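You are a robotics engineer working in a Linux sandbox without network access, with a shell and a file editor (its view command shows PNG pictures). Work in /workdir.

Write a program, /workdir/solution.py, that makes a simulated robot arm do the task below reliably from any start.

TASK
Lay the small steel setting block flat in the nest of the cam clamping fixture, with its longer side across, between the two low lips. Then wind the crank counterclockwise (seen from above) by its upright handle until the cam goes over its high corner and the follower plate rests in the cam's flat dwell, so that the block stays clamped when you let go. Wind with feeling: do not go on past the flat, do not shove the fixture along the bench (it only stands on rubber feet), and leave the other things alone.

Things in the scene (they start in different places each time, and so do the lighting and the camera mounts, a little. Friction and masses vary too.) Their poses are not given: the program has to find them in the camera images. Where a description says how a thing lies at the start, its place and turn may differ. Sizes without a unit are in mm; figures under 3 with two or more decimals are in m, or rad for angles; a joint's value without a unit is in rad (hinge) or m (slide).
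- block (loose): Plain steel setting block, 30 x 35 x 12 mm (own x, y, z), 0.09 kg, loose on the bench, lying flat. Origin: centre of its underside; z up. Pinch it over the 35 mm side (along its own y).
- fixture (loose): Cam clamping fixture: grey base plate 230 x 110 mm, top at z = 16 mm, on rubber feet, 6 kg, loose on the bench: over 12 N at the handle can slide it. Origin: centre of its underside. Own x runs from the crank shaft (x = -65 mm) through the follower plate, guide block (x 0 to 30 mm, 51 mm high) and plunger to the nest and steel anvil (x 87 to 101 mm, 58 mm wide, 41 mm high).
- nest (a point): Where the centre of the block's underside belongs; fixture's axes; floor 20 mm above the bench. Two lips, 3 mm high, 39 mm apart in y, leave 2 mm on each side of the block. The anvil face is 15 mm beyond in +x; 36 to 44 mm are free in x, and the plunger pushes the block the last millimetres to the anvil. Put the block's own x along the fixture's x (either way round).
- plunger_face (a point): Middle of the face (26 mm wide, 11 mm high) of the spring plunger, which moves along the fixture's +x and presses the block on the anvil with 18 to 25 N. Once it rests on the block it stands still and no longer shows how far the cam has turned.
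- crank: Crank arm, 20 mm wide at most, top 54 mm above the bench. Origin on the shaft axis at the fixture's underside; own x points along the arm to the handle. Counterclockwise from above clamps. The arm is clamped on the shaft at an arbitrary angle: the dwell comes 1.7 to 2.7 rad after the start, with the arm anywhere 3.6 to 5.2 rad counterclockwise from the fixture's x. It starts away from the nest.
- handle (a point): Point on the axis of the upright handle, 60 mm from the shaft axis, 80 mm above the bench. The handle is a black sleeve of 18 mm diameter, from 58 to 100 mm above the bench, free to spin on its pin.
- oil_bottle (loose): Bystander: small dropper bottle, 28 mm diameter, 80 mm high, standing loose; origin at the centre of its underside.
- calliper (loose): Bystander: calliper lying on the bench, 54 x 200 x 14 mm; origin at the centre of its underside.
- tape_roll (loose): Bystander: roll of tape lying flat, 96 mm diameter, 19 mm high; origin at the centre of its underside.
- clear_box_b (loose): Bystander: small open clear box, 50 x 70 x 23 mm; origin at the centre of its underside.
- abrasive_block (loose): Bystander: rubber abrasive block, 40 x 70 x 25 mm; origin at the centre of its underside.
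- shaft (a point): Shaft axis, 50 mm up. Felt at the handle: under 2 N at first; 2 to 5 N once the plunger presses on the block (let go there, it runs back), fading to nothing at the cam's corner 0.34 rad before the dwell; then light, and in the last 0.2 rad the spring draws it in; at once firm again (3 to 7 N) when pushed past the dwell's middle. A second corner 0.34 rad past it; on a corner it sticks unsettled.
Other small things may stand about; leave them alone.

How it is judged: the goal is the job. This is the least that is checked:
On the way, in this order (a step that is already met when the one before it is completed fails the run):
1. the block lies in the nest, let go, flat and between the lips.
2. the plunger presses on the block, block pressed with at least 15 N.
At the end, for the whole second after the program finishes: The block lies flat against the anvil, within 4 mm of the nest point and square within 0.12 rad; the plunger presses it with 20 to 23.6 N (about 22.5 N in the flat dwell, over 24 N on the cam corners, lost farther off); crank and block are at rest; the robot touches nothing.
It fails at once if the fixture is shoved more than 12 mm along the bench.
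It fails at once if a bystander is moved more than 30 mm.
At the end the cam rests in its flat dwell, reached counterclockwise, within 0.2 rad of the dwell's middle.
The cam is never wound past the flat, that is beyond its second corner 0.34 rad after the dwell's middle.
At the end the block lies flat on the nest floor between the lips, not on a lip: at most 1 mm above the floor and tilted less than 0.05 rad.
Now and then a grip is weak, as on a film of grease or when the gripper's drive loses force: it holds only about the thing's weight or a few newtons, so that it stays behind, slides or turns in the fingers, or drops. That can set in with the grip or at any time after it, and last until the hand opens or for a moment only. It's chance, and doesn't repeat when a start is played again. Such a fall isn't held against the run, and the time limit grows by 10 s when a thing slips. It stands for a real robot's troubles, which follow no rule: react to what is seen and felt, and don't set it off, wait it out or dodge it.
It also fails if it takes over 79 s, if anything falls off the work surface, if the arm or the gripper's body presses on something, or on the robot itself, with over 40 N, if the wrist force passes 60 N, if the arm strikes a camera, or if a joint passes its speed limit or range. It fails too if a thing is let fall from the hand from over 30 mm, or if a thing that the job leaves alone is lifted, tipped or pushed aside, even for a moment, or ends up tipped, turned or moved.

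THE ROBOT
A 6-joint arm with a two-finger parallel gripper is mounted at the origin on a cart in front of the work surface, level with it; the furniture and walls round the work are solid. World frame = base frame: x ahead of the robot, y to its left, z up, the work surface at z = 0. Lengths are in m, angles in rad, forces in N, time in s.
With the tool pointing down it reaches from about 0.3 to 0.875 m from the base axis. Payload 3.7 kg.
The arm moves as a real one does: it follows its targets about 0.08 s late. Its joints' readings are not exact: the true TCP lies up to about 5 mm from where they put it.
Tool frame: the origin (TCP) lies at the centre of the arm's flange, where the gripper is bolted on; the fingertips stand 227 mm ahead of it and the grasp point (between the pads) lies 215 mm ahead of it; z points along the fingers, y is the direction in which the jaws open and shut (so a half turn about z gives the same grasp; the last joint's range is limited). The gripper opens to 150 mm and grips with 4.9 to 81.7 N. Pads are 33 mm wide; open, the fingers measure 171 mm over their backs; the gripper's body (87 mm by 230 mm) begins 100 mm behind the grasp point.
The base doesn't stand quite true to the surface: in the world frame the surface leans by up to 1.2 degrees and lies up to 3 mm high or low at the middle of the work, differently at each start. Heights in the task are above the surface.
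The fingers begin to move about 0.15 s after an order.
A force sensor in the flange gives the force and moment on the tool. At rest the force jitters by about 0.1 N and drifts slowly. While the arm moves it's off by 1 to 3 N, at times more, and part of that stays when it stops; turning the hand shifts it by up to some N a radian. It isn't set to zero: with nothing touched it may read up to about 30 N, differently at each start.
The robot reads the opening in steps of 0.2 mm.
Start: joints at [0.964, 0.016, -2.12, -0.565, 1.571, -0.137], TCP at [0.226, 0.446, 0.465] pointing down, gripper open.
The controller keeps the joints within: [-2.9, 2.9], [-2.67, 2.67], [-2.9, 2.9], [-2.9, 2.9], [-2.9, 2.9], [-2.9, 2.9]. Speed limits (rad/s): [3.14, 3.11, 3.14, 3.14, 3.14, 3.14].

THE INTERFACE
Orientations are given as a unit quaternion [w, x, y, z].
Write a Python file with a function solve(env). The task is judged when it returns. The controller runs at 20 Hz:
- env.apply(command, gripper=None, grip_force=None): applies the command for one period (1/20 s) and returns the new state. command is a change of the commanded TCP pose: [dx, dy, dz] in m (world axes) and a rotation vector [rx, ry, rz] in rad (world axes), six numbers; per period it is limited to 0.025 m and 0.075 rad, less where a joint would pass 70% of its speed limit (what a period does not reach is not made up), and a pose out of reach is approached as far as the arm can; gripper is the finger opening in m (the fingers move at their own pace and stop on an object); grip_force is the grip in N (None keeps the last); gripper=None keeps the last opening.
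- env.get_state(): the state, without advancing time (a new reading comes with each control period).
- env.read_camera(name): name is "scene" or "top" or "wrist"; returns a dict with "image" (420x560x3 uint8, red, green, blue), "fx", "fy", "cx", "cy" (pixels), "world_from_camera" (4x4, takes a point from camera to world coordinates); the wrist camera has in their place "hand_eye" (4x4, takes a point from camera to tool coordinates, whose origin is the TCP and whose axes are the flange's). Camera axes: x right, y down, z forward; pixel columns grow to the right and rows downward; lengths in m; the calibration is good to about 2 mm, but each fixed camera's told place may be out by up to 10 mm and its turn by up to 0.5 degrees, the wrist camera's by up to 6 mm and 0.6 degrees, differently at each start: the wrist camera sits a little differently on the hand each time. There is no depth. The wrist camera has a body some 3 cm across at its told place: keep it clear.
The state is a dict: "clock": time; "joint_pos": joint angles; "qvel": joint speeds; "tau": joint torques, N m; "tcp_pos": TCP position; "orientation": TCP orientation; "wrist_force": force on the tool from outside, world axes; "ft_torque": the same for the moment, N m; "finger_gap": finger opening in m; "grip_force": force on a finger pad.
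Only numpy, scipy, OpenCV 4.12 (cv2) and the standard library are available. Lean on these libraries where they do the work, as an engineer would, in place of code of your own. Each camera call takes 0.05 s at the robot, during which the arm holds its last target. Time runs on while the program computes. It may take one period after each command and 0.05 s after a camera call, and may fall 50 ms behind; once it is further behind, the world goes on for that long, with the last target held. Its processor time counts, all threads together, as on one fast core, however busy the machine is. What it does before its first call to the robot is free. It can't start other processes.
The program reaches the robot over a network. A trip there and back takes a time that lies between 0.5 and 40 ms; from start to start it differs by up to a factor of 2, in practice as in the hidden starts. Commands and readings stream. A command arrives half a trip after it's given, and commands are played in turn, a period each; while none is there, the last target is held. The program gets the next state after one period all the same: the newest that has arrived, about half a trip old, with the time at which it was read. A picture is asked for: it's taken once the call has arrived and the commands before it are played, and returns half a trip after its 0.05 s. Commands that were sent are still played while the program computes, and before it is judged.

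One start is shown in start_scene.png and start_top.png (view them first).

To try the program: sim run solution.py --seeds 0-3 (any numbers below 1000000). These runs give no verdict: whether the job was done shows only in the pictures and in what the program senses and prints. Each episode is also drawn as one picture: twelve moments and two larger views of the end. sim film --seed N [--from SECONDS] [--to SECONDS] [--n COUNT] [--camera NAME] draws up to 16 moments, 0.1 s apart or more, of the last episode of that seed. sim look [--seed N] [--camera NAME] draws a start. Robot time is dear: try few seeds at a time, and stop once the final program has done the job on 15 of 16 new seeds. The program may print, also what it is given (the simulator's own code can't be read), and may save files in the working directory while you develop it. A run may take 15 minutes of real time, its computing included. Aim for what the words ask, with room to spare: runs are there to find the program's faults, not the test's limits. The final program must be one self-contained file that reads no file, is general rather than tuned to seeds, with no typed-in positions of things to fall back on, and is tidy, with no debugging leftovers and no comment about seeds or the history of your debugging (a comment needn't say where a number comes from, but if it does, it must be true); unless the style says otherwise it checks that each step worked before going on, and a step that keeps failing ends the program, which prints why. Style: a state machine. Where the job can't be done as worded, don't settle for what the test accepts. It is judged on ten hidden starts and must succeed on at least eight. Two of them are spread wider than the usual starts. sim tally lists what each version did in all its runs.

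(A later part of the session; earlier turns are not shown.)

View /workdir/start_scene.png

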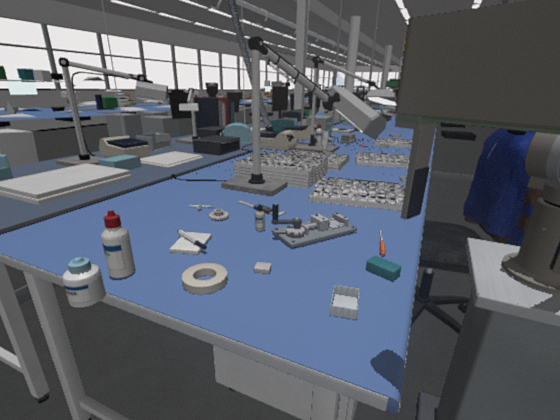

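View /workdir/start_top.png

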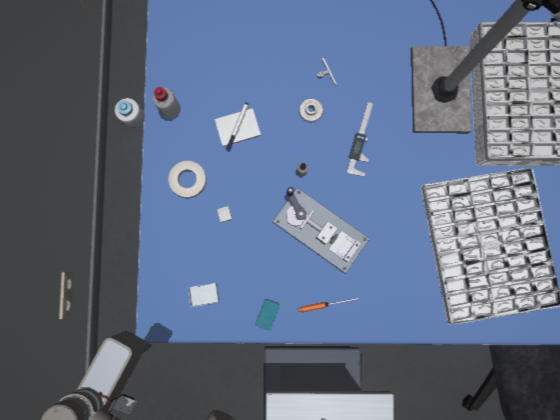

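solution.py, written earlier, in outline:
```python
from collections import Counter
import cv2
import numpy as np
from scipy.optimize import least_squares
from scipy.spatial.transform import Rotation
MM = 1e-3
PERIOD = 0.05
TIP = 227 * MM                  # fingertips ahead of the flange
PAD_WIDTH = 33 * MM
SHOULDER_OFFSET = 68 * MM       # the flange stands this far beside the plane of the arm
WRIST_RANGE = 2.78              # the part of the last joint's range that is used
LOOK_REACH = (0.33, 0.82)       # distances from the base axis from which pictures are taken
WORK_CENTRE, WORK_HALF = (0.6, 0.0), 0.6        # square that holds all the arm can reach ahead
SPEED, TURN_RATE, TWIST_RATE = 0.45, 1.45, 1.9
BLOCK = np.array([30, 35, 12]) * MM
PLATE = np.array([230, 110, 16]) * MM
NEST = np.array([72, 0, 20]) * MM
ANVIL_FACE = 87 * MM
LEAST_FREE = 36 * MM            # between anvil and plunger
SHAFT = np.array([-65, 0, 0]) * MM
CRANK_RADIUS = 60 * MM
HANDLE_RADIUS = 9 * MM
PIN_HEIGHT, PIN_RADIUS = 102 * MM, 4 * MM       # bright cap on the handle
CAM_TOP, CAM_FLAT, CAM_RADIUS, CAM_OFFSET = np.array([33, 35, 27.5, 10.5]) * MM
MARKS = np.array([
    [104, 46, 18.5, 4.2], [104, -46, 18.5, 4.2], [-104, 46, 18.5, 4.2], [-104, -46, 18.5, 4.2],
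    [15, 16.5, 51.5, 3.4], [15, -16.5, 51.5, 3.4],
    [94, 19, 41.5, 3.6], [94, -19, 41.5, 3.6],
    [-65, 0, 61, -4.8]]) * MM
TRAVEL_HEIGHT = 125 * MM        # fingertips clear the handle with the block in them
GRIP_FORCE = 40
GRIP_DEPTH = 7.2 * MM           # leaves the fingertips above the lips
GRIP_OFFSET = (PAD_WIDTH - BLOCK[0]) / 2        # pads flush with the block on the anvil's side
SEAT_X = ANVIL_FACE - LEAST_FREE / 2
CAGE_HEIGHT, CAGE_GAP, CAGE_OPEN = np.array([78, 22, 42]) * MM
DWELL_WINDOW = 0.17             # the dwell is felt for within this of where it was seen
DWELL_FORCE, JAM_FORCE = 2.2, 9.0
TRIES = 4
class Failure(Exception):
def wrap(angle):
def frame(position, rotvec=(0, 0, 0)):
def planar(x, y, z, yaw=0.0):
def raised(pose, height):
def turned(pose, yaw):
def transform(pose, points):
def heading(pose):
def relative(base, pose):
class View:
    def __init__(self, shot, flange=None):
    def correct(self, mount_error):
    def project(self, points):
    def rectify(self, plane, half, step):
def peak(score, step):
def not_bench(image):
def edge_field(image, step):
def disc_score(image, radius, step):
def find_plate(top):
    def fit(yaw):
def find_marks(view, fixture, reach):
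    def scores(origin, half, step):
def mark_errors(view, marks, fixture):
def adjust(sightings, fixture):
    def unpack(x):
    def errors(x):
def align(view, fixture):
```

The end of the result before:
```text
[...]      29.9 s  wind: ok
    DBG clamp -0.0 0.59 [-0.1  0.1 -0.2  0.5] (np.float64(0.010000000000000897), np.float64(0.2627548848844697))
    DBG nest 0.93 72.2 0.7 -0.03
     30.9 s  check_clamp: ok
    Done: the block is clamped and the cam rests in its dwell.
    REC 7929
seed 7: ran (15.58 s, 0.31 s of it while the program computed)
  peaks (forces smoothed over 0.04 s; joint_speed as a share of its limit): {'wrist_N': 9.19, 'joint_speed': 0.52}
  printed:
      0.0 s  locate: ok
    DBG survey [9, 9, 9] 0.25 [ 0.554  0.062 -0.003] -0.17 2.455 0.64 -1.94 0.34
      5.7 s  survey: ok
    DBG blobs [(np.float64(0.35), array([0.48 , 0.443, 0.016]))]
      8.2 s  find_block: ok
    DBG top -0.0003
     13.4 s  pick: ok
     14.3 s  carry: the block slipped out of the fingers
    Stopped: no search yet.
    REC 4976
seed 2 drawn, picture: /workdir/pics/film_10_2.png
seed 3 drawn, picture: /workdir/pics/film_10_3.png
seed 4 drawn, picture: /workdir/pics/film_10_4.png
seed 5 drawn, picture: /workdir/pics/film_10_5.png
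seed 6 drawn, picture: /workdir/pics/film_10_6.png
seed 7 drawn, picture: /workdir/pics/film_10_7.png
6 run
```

```bash
cd /workdir; cat > dev/util.py <<'E'
import sys,pickle,time,glob; sys.path.insert(0,'/workdir')
from solution import *
import solution
np.set_printoptions(precision=4,suppress=True,linewidth=170)
def fl(s): return frame(s['tcp_pos'],Rotation.from_quat(np.roll(s['orientation'],-1)).as_rotvec())
def load(k):
    d=pickle.load(open(glob.glob(f'/workdir/data/r*{k}.pkl')[0],'rb'))
    d['V']=[View(s,fl(s['state']) if s['name']=='wrist' else None) for s in d['shots']]
    return d
def grid(ims,n,fn='m.png'):
    ims=[np.ascontiguousarray(i) for i in ims]
    while len(ims)%n: ims.append(ims[0]*0)
    cv2.imwrite('/workdir/'+fn,np.vstack([np.hstack(ims[i:i+n]) for i in range(0,len(ims),n)])[...,::-1])
def calib(d):
    V=d['V']; F=find_plate(V[1]); S=[(v,find_marks(v,F,0.032)) for v in V[2:5]]; F,M,e=adjust(S,F)
    for v in V[2:]: v.correct(M)
    return F,M,S
E
python3 - <<'E'
exec(open('dev/util.py').read())
a=load('2507');b=load('8333');c=load('1606');e=load('4976')
grid([a['V'][i].image for i in (2,3,4,5)]+[b['V'][8].image]+[c['V'][i].image for i in (2,3,6,7)],3)
for s in e['log']:
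    if s['clock']>12.6: print('%.2f'%s['clock'],s['tcp_pos'],s['wrist_force'],s['finger_gap'],s['grip_force'])
E
```

View /workdir/m.png

```text
12.63 [0.4787 0.4373 0.2418] [ 1.5282 -3.1184  0.4403] 0.049028999999999996 0.0
12.68 [0.4787 0.4373 0.2406] [ 1.7678 -2.6912  0.7185] 0.049028999999999996 0.0
12.73 [0.4787 0.4373 0.2394] [ 1.1705 -3.0382  0.8431] 0.049028999999999996 0.0
12.78 [0.4787 0.4373 0.2383] [ 1.4401 -3.0215  1.1689] 0.049028999999999996 0.0
12.83 [0.4788 0.4373 0.2372] [ 1.2848 -3.4518  0.7247] 0.049028999999999996 0.0
12.88 [0.4788 0.4373 0.2362] [ 1.2428 -3.121   0.9514] 0.049028999999999996 0.0
12.93 [0.4788 0.4373 0.2354] [ 0.7572 -3.2685  0.7116] 0.049028999999999996 0.0
12.98 [0.4788 0.4373 0.2351] [ 0.8959 -3.2712  0.6702] 0.049028999999999996 0.0
13.03 [0.4788 0.4373 0.2352] [ 0.8247 -3.0138  1.0254] 0.049028999999999996 0.0
13.08 [0.4788 0.4373 0.2352] [ 0.8473 -3.2768  1.1622] 0.049028999999999996 0.0
13.13 [0.4788 0.4373 0.2352] [ 0.8621 -3.2408  1.2345] 0.049028999999999996 0.0
13.18 [0.4788 0.4373 0.2352] [ 0.7319 -3.4162  1.1571] 0.049028999999999996 0.0
13.23 [0.4788 0.4373 0.2352] [ 0.6821 -3.2037  0.9748] 0.045135 0.0
13.28 [0.4788 0.4373 0.2352] [ 0.9363 -3.3327  1.0284] 0.038055 0.0
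13.33 [0.4788 0.4373 0.2353] [ 0.4753 -3.201   1.5437] 0.034515 39.98616814613342
13.38 [0.4788 0.4373 0.2353] [ 0.7507 -3.4317  1.2217] 0.034515 39.98606622219086
13.43 [0.4788 0.4373 0.2353] [ 0.6715 -3.734   1.4131] 0.034515 39.985665678977966
13.48 [0.4788 0.4373 0.2352] [ 0.4542 -3.5615  1.3844] 0.034515 39.98542249202728
13.53 [0.4788 0.4373 0.2353] [ 0.9922 -3.7805 -0.51  ] 0.034869 16.824890971183777
13.58 [0.4787 0.4373 0.2358] [ 1.3823 -3.7134 -0.4607] 0.034869 5.649209171533585
13.63 [0.4785 0.4372 0.2375] [ 0.8797 -3.5962 -0.6038] 0.034869 4.882388412952423
13.68 [0.4784 0.437  0.2414] [ 0.7473 -4.0386 -1.1975] 0.032568 3.6806972492559
13.73 [0.4781 0.4368 0.2481] [ 0.7723 -4.405  -1.6783] 0.015045 0.0
13.78 [0.4778 0.4366 0.2574] [ 0.7285 -3.9794 -0.6926] 0.00531 0.0
13.83 [0.4777 0.4365 0.2688] [ 0.6993 -4.004  -0.2142] 0.0017699999999999999 0.0
13.88 [0.4776 0.4365 0.2813] [-0.0596 -3.3738 -0.7806] 0.000708 0.0
13.93 [0.4776 0.4365 0.2942] [ 0.9357 -3.6434 -1.0045] 0.000531 0.0
13.98 [0.4775 0.4364 0.3069] [ 1.1451 -3.2219 -0.1267] 0.000531 0.0
14.03 [0.4773 0.4363 0.3191] [ 0.8911 -4.2609  0.1106] 0.000531 0.0
14.08 [0.4772 0.4362 0.3307] [ 0.6415 -3.7582  0.5614] 0.000531 0.0
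14.13 [0.4772 0.4361 0.3411] [ 0.3161 -4.3609  1.0234] 0.000531 0.0
14.18 [0.4772 0.436  0.3493] [ 0.3536 -4.3757  2.2577] 0.000531 0.0
14.23 [0.4772 0.4359 0.3548] [ 0.3671 -3.9218  1.9723] 0.000531 0.0
14.28 [0.4772 0.4358 0.3573] [ 0.6304 -3.3511  1.8411] 0.000531 0.0
```

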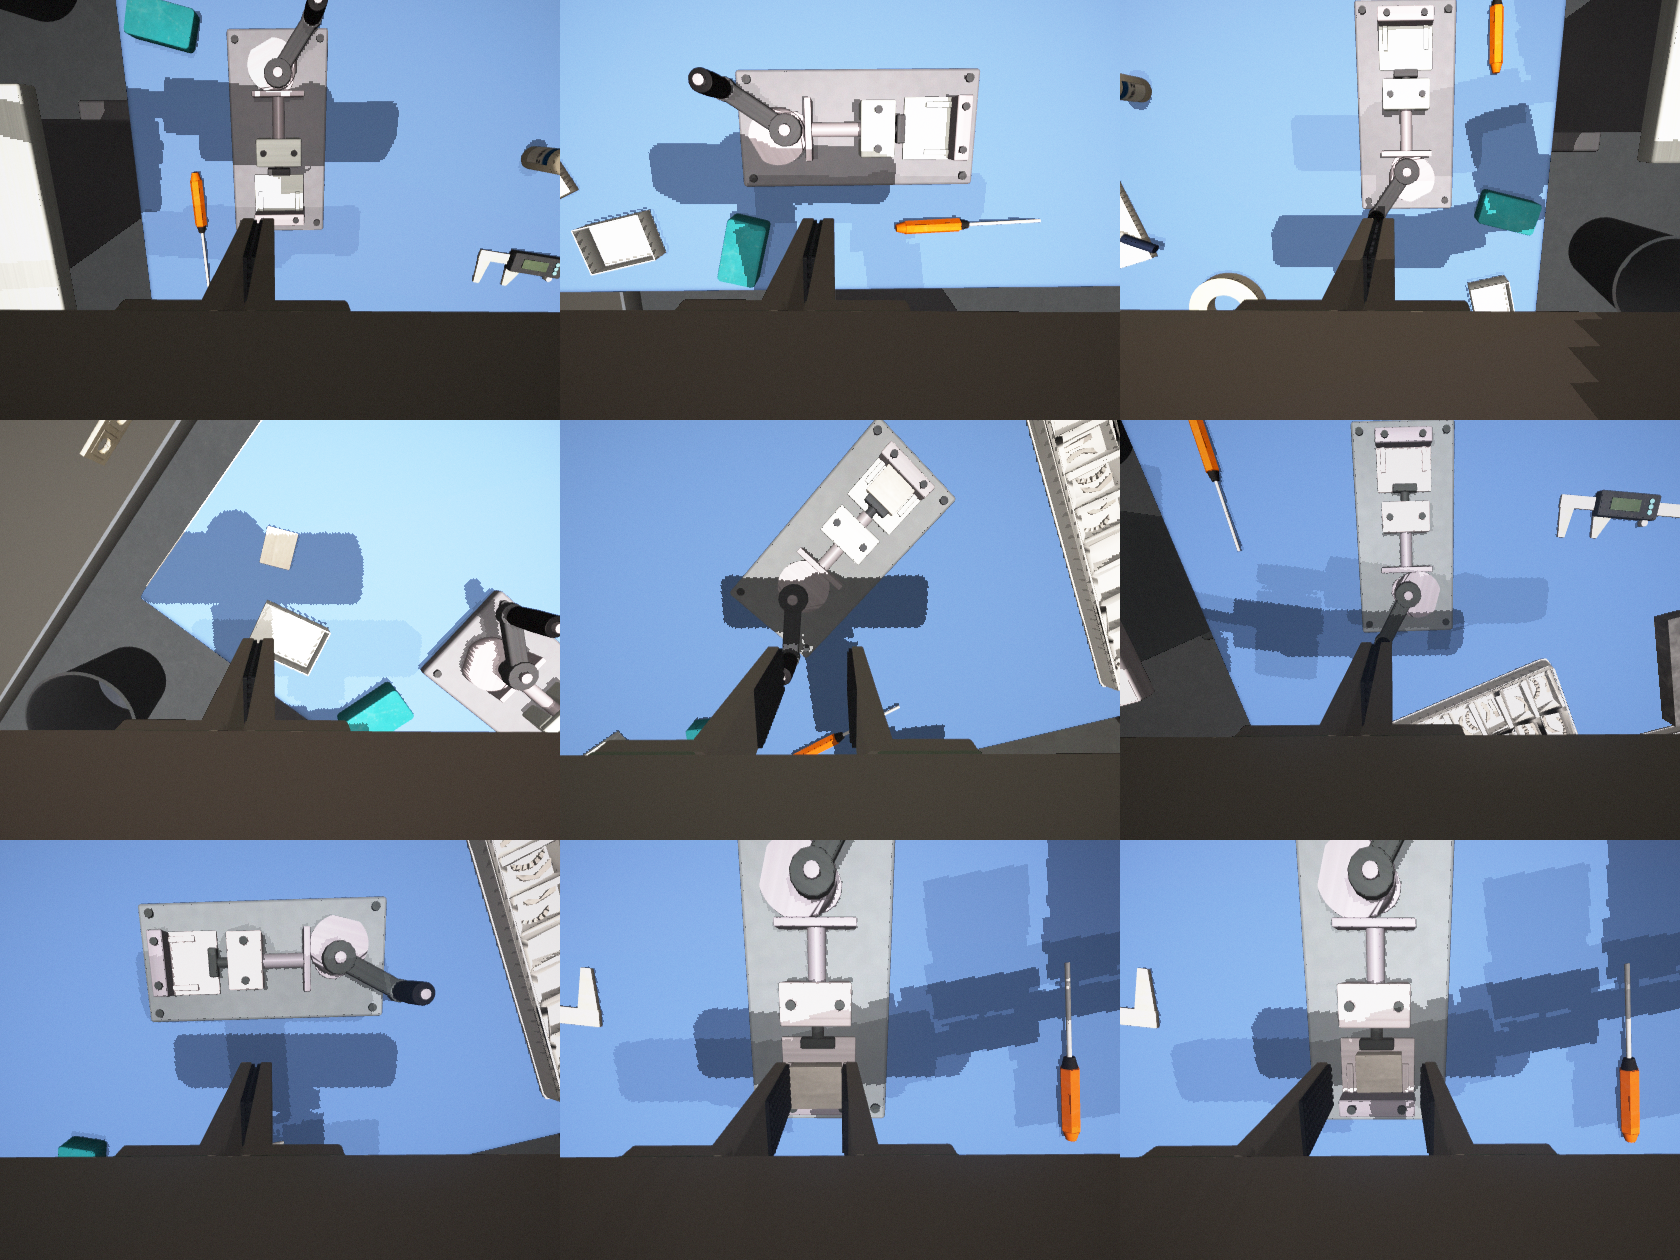

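```bash
cd /workdir; python3 - <<'E'
exec(open('dev/util.py').read())
ims=[]
for k in ('8713','8333','1606','7929'):
    d=load(k); F,M,S=calib(d); V=d['V']; v=V[6]; S.append((v,find_marks(v,F,0.004))); F,M,e=adjust(S,F); v.correct(M); V[7].correct(M)
    tip=fl(d['shots'][6]['state'])@Arm.FLIP
    sc,b=find_outline(v,raised(tip,GRIP_DEPTH),0.005,[0.0],0.0002)
    A=align(v,F)
    A7=align(V[7],F); tip7=fl(d['shots'][7]['state'])@Arm.FLIP
    s2,b2=find_outline(V[7],A7@planar(.069,0,.032),0.007,np.linspace(-.1,.1,21),0.0002)
    print(k,round(sc,2),'inhand',relative(tip,b)*1e3,'tip in F',relative(F,tip)*1e3,'blk in A',relative(A,b)*1e3,'result',relative(A7,b2)*1e3,round(s2,2),'tip7',relative(A7,tip7)*1e3)
    for view,p in ((v,b),(V[7],b2)):
        im=view.rectify(p,0.032,0.00016); cv2.rectangle(im,(200-94,200-109),(200+94,200+109),(255,0,0)); ims.append(im)
    t0=d['shots'][6]['state']['clock']
    print(np.array([relative(F,fl(s)@Arm.FLIP)[:3]*1e3 for s in d['log'] if t0<s['clock']<t0+3][::6]).round(1).T)
grid(ims,4)
E
```

View /workdir/m.png

```text
8713 1.07 inhand [ 0.4 -0.8  7.2  0. ] tip in F [  67.7438   -0.8055   62.3215 3138.9501] blk in A [  67.4697    0.1062   69.3236 3139.9423] result [ 68.81     1.0019  32.     -10.    ] 1.14 tip7 [   68.0165     0.1408    59.3526 -3141.0874]
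[[67.8 67.8 67.5 67.3 67.2 67.1 67.  67.3 67.2 67.3]
 [-0.8 -0.1 -0.4 -0.  -0.1 -0.1 -0.1 -0.9  0.1  0.1]
 [62.3 57.2 55.5 49.4 44.1 38.7 33.3 28.8 29.2 29.6]]
8333 1.27 inhand [-4.4  0.2  7.2 -0. ] tip in F [   66.9239     0.86      55.2706 -3136.3814] blk in A [   71.0003     0.4041    61.5631 -3137.8791] result [70.8 -0.4 32.  -0. ] 1.07 tip7 [  66.6494    0.0326   53.1607 3141.3486]
[[66.9 67.3 67.8 67.5 67.4 67.4 67.5 67.8 67.3 66.9]
 [ 0.9  0.1  0.5  0.1 -0.1 -0.1 -0.2  0.1 -0.1 -0.4]
 [55.3 50.3 48.8 42.7 37.3 31.9 26.5 23.9 24.  24.8]]
1606 1.06 inhand [ 1.2 -1.8  7.2  0. ] tip in F [  68.1109   -0.6616   63.7149 3140.9045] blk in A [  67.2498    1.3045   70.4328 3141.133 ] result [68.976   1.1998 32.     20.    ] 1.02 tip7 [   67.6557     0.1885    61.9786 -3141.0413]
[[68.1 67.5 67.4 67.3 67.3 67.3 67.3 67.4 67.2 67.2]
 [-0.7 -0.1 -0.3  0.   0.   0.   0.  -1.1  0.2  0.2]
 [63.8 58.7 56.8 50.8 45.5 40.1 34.7 31.9 31.8 32.3]]
7929 1.34 inhand [ 0.   0.6  7.2 -0. ] tip in F [68.0494  1.5986 55.0522 11.0514] blk in A [68.0966  2.2233 62.5615 10.8923] result [68.4  0.4 32.   0. ] 0.99 tip7 [68.0651  0.1659 54.4723 -1.1211]
[[68.1 68.1 68.2 67.9 67.9 67.9 67.9 68.8 67.7 67.7]
 [ 1.6  0.3  0.2  0.1  0.1  0.1  0.   0.2  0.   0. ]
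 [55.1 50.4 48.5 42.4 37.1 31.7 26.3 23.1 23.3 23.8]]
```

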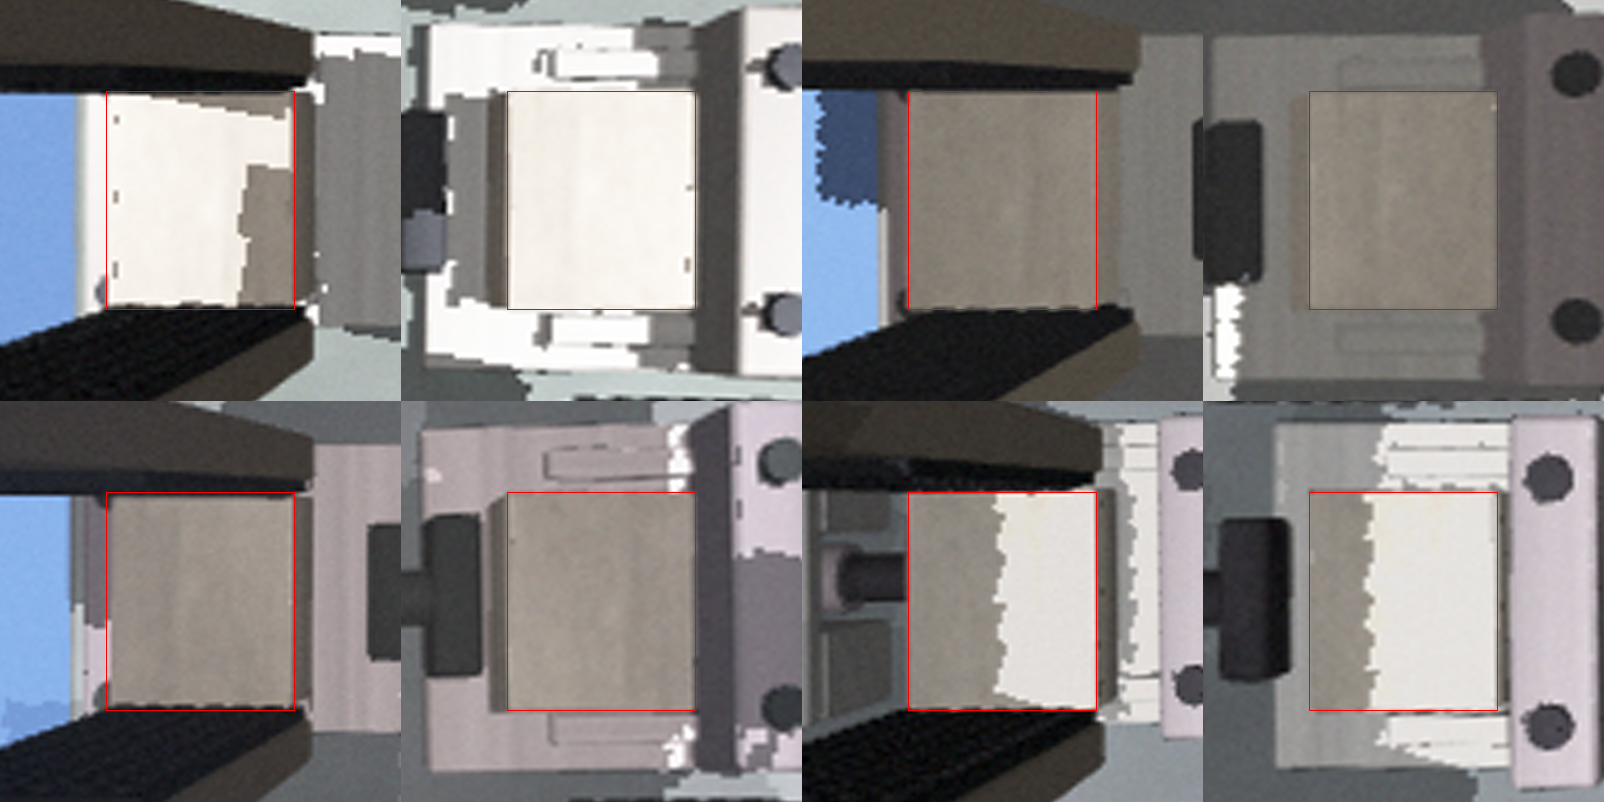

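```bash
cd /workdir; python3 - <<'E'
exec(open('dev/util.py').read())
ims=[]
for k in ('8713','8333','1606','7929'):
    d=load(k); F,M,S=calib(d); V=d['V']
    for i in (2,3,8):
        t=time.time(); sc,b=find_outline(V[i],F@planar(0,0,0.03),0.11,np.arange(0,np.pi,0.09),0.0008); t=time.time()-t
        s2,b=find_outline(V[i],b,0.003,np.linspace(-.06,.06,7))
        print(k,i,round(sc,2),round(s2,2),relative(F,b),round(t,2),[round(find_outline(v,b,0.002,[0])[0],2) for v in V[2:5]])
E
```

```text
8713 2 0.82 0.89 [ 0.0164 -0.0024  0.03   -0.02  ] 0.77 [0.89, 0.79, 0.79]
8713 3 0.78 0.8 [ 0.0168 -0.0016  0.03   -0.    ] 0.71 [0.88, 0.8, 0.79]
8713 8 0.77 0.87 [ 0.0732  0.0012  0.03   -0.    ] 0.65 [0.59, 0.63, 0.51]
8333 2 0.75 0.79 [ 0.016  -0.0032  0.03   -0.    ] 0.62 [0.79, 0.86, 0.72]
8333 3 0.84 0.86 [ 0.0168  0.0032  0.03   -0.    ] 0.58 [0.77, 0.86, 0.81]
8333 8 0.82 0.87 [ 0.016   0.0032  0.03   -0.    ] 0.55 [0.77, 0.86, 0.81]
1606 2 0.72 0.76 [ 0.0679 -0.0132  0.03    1.57  ] 0.46 [0.76, 0.79, 0.71]
1606 3 0.75 0.8 [ 0.0172 -0.004   0.03   -0.02  ] 0.58 [0.75, 0.8, 0.74]
1606 8 0.85 0.91 [0.0724 0.0012 0.03   0.    ] 0.47 [0.48, 0.4, 0.56]
7929 2 0.76 0.8 [ 0.0176 -0.0024  0.03    0.    ] 0.67 [0.8, 0.84, 0.76]
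7929 3 0.82 0.85 [0.0168 0.0036 0.03   0.    ] 0.58 [0.75, 0.85, 0.75]
7929 8 0.91 0.96 [ 0.0728  0.0008  0.03   -0.02  ] 0.7 [0.48, 0.55, 0.49]
```

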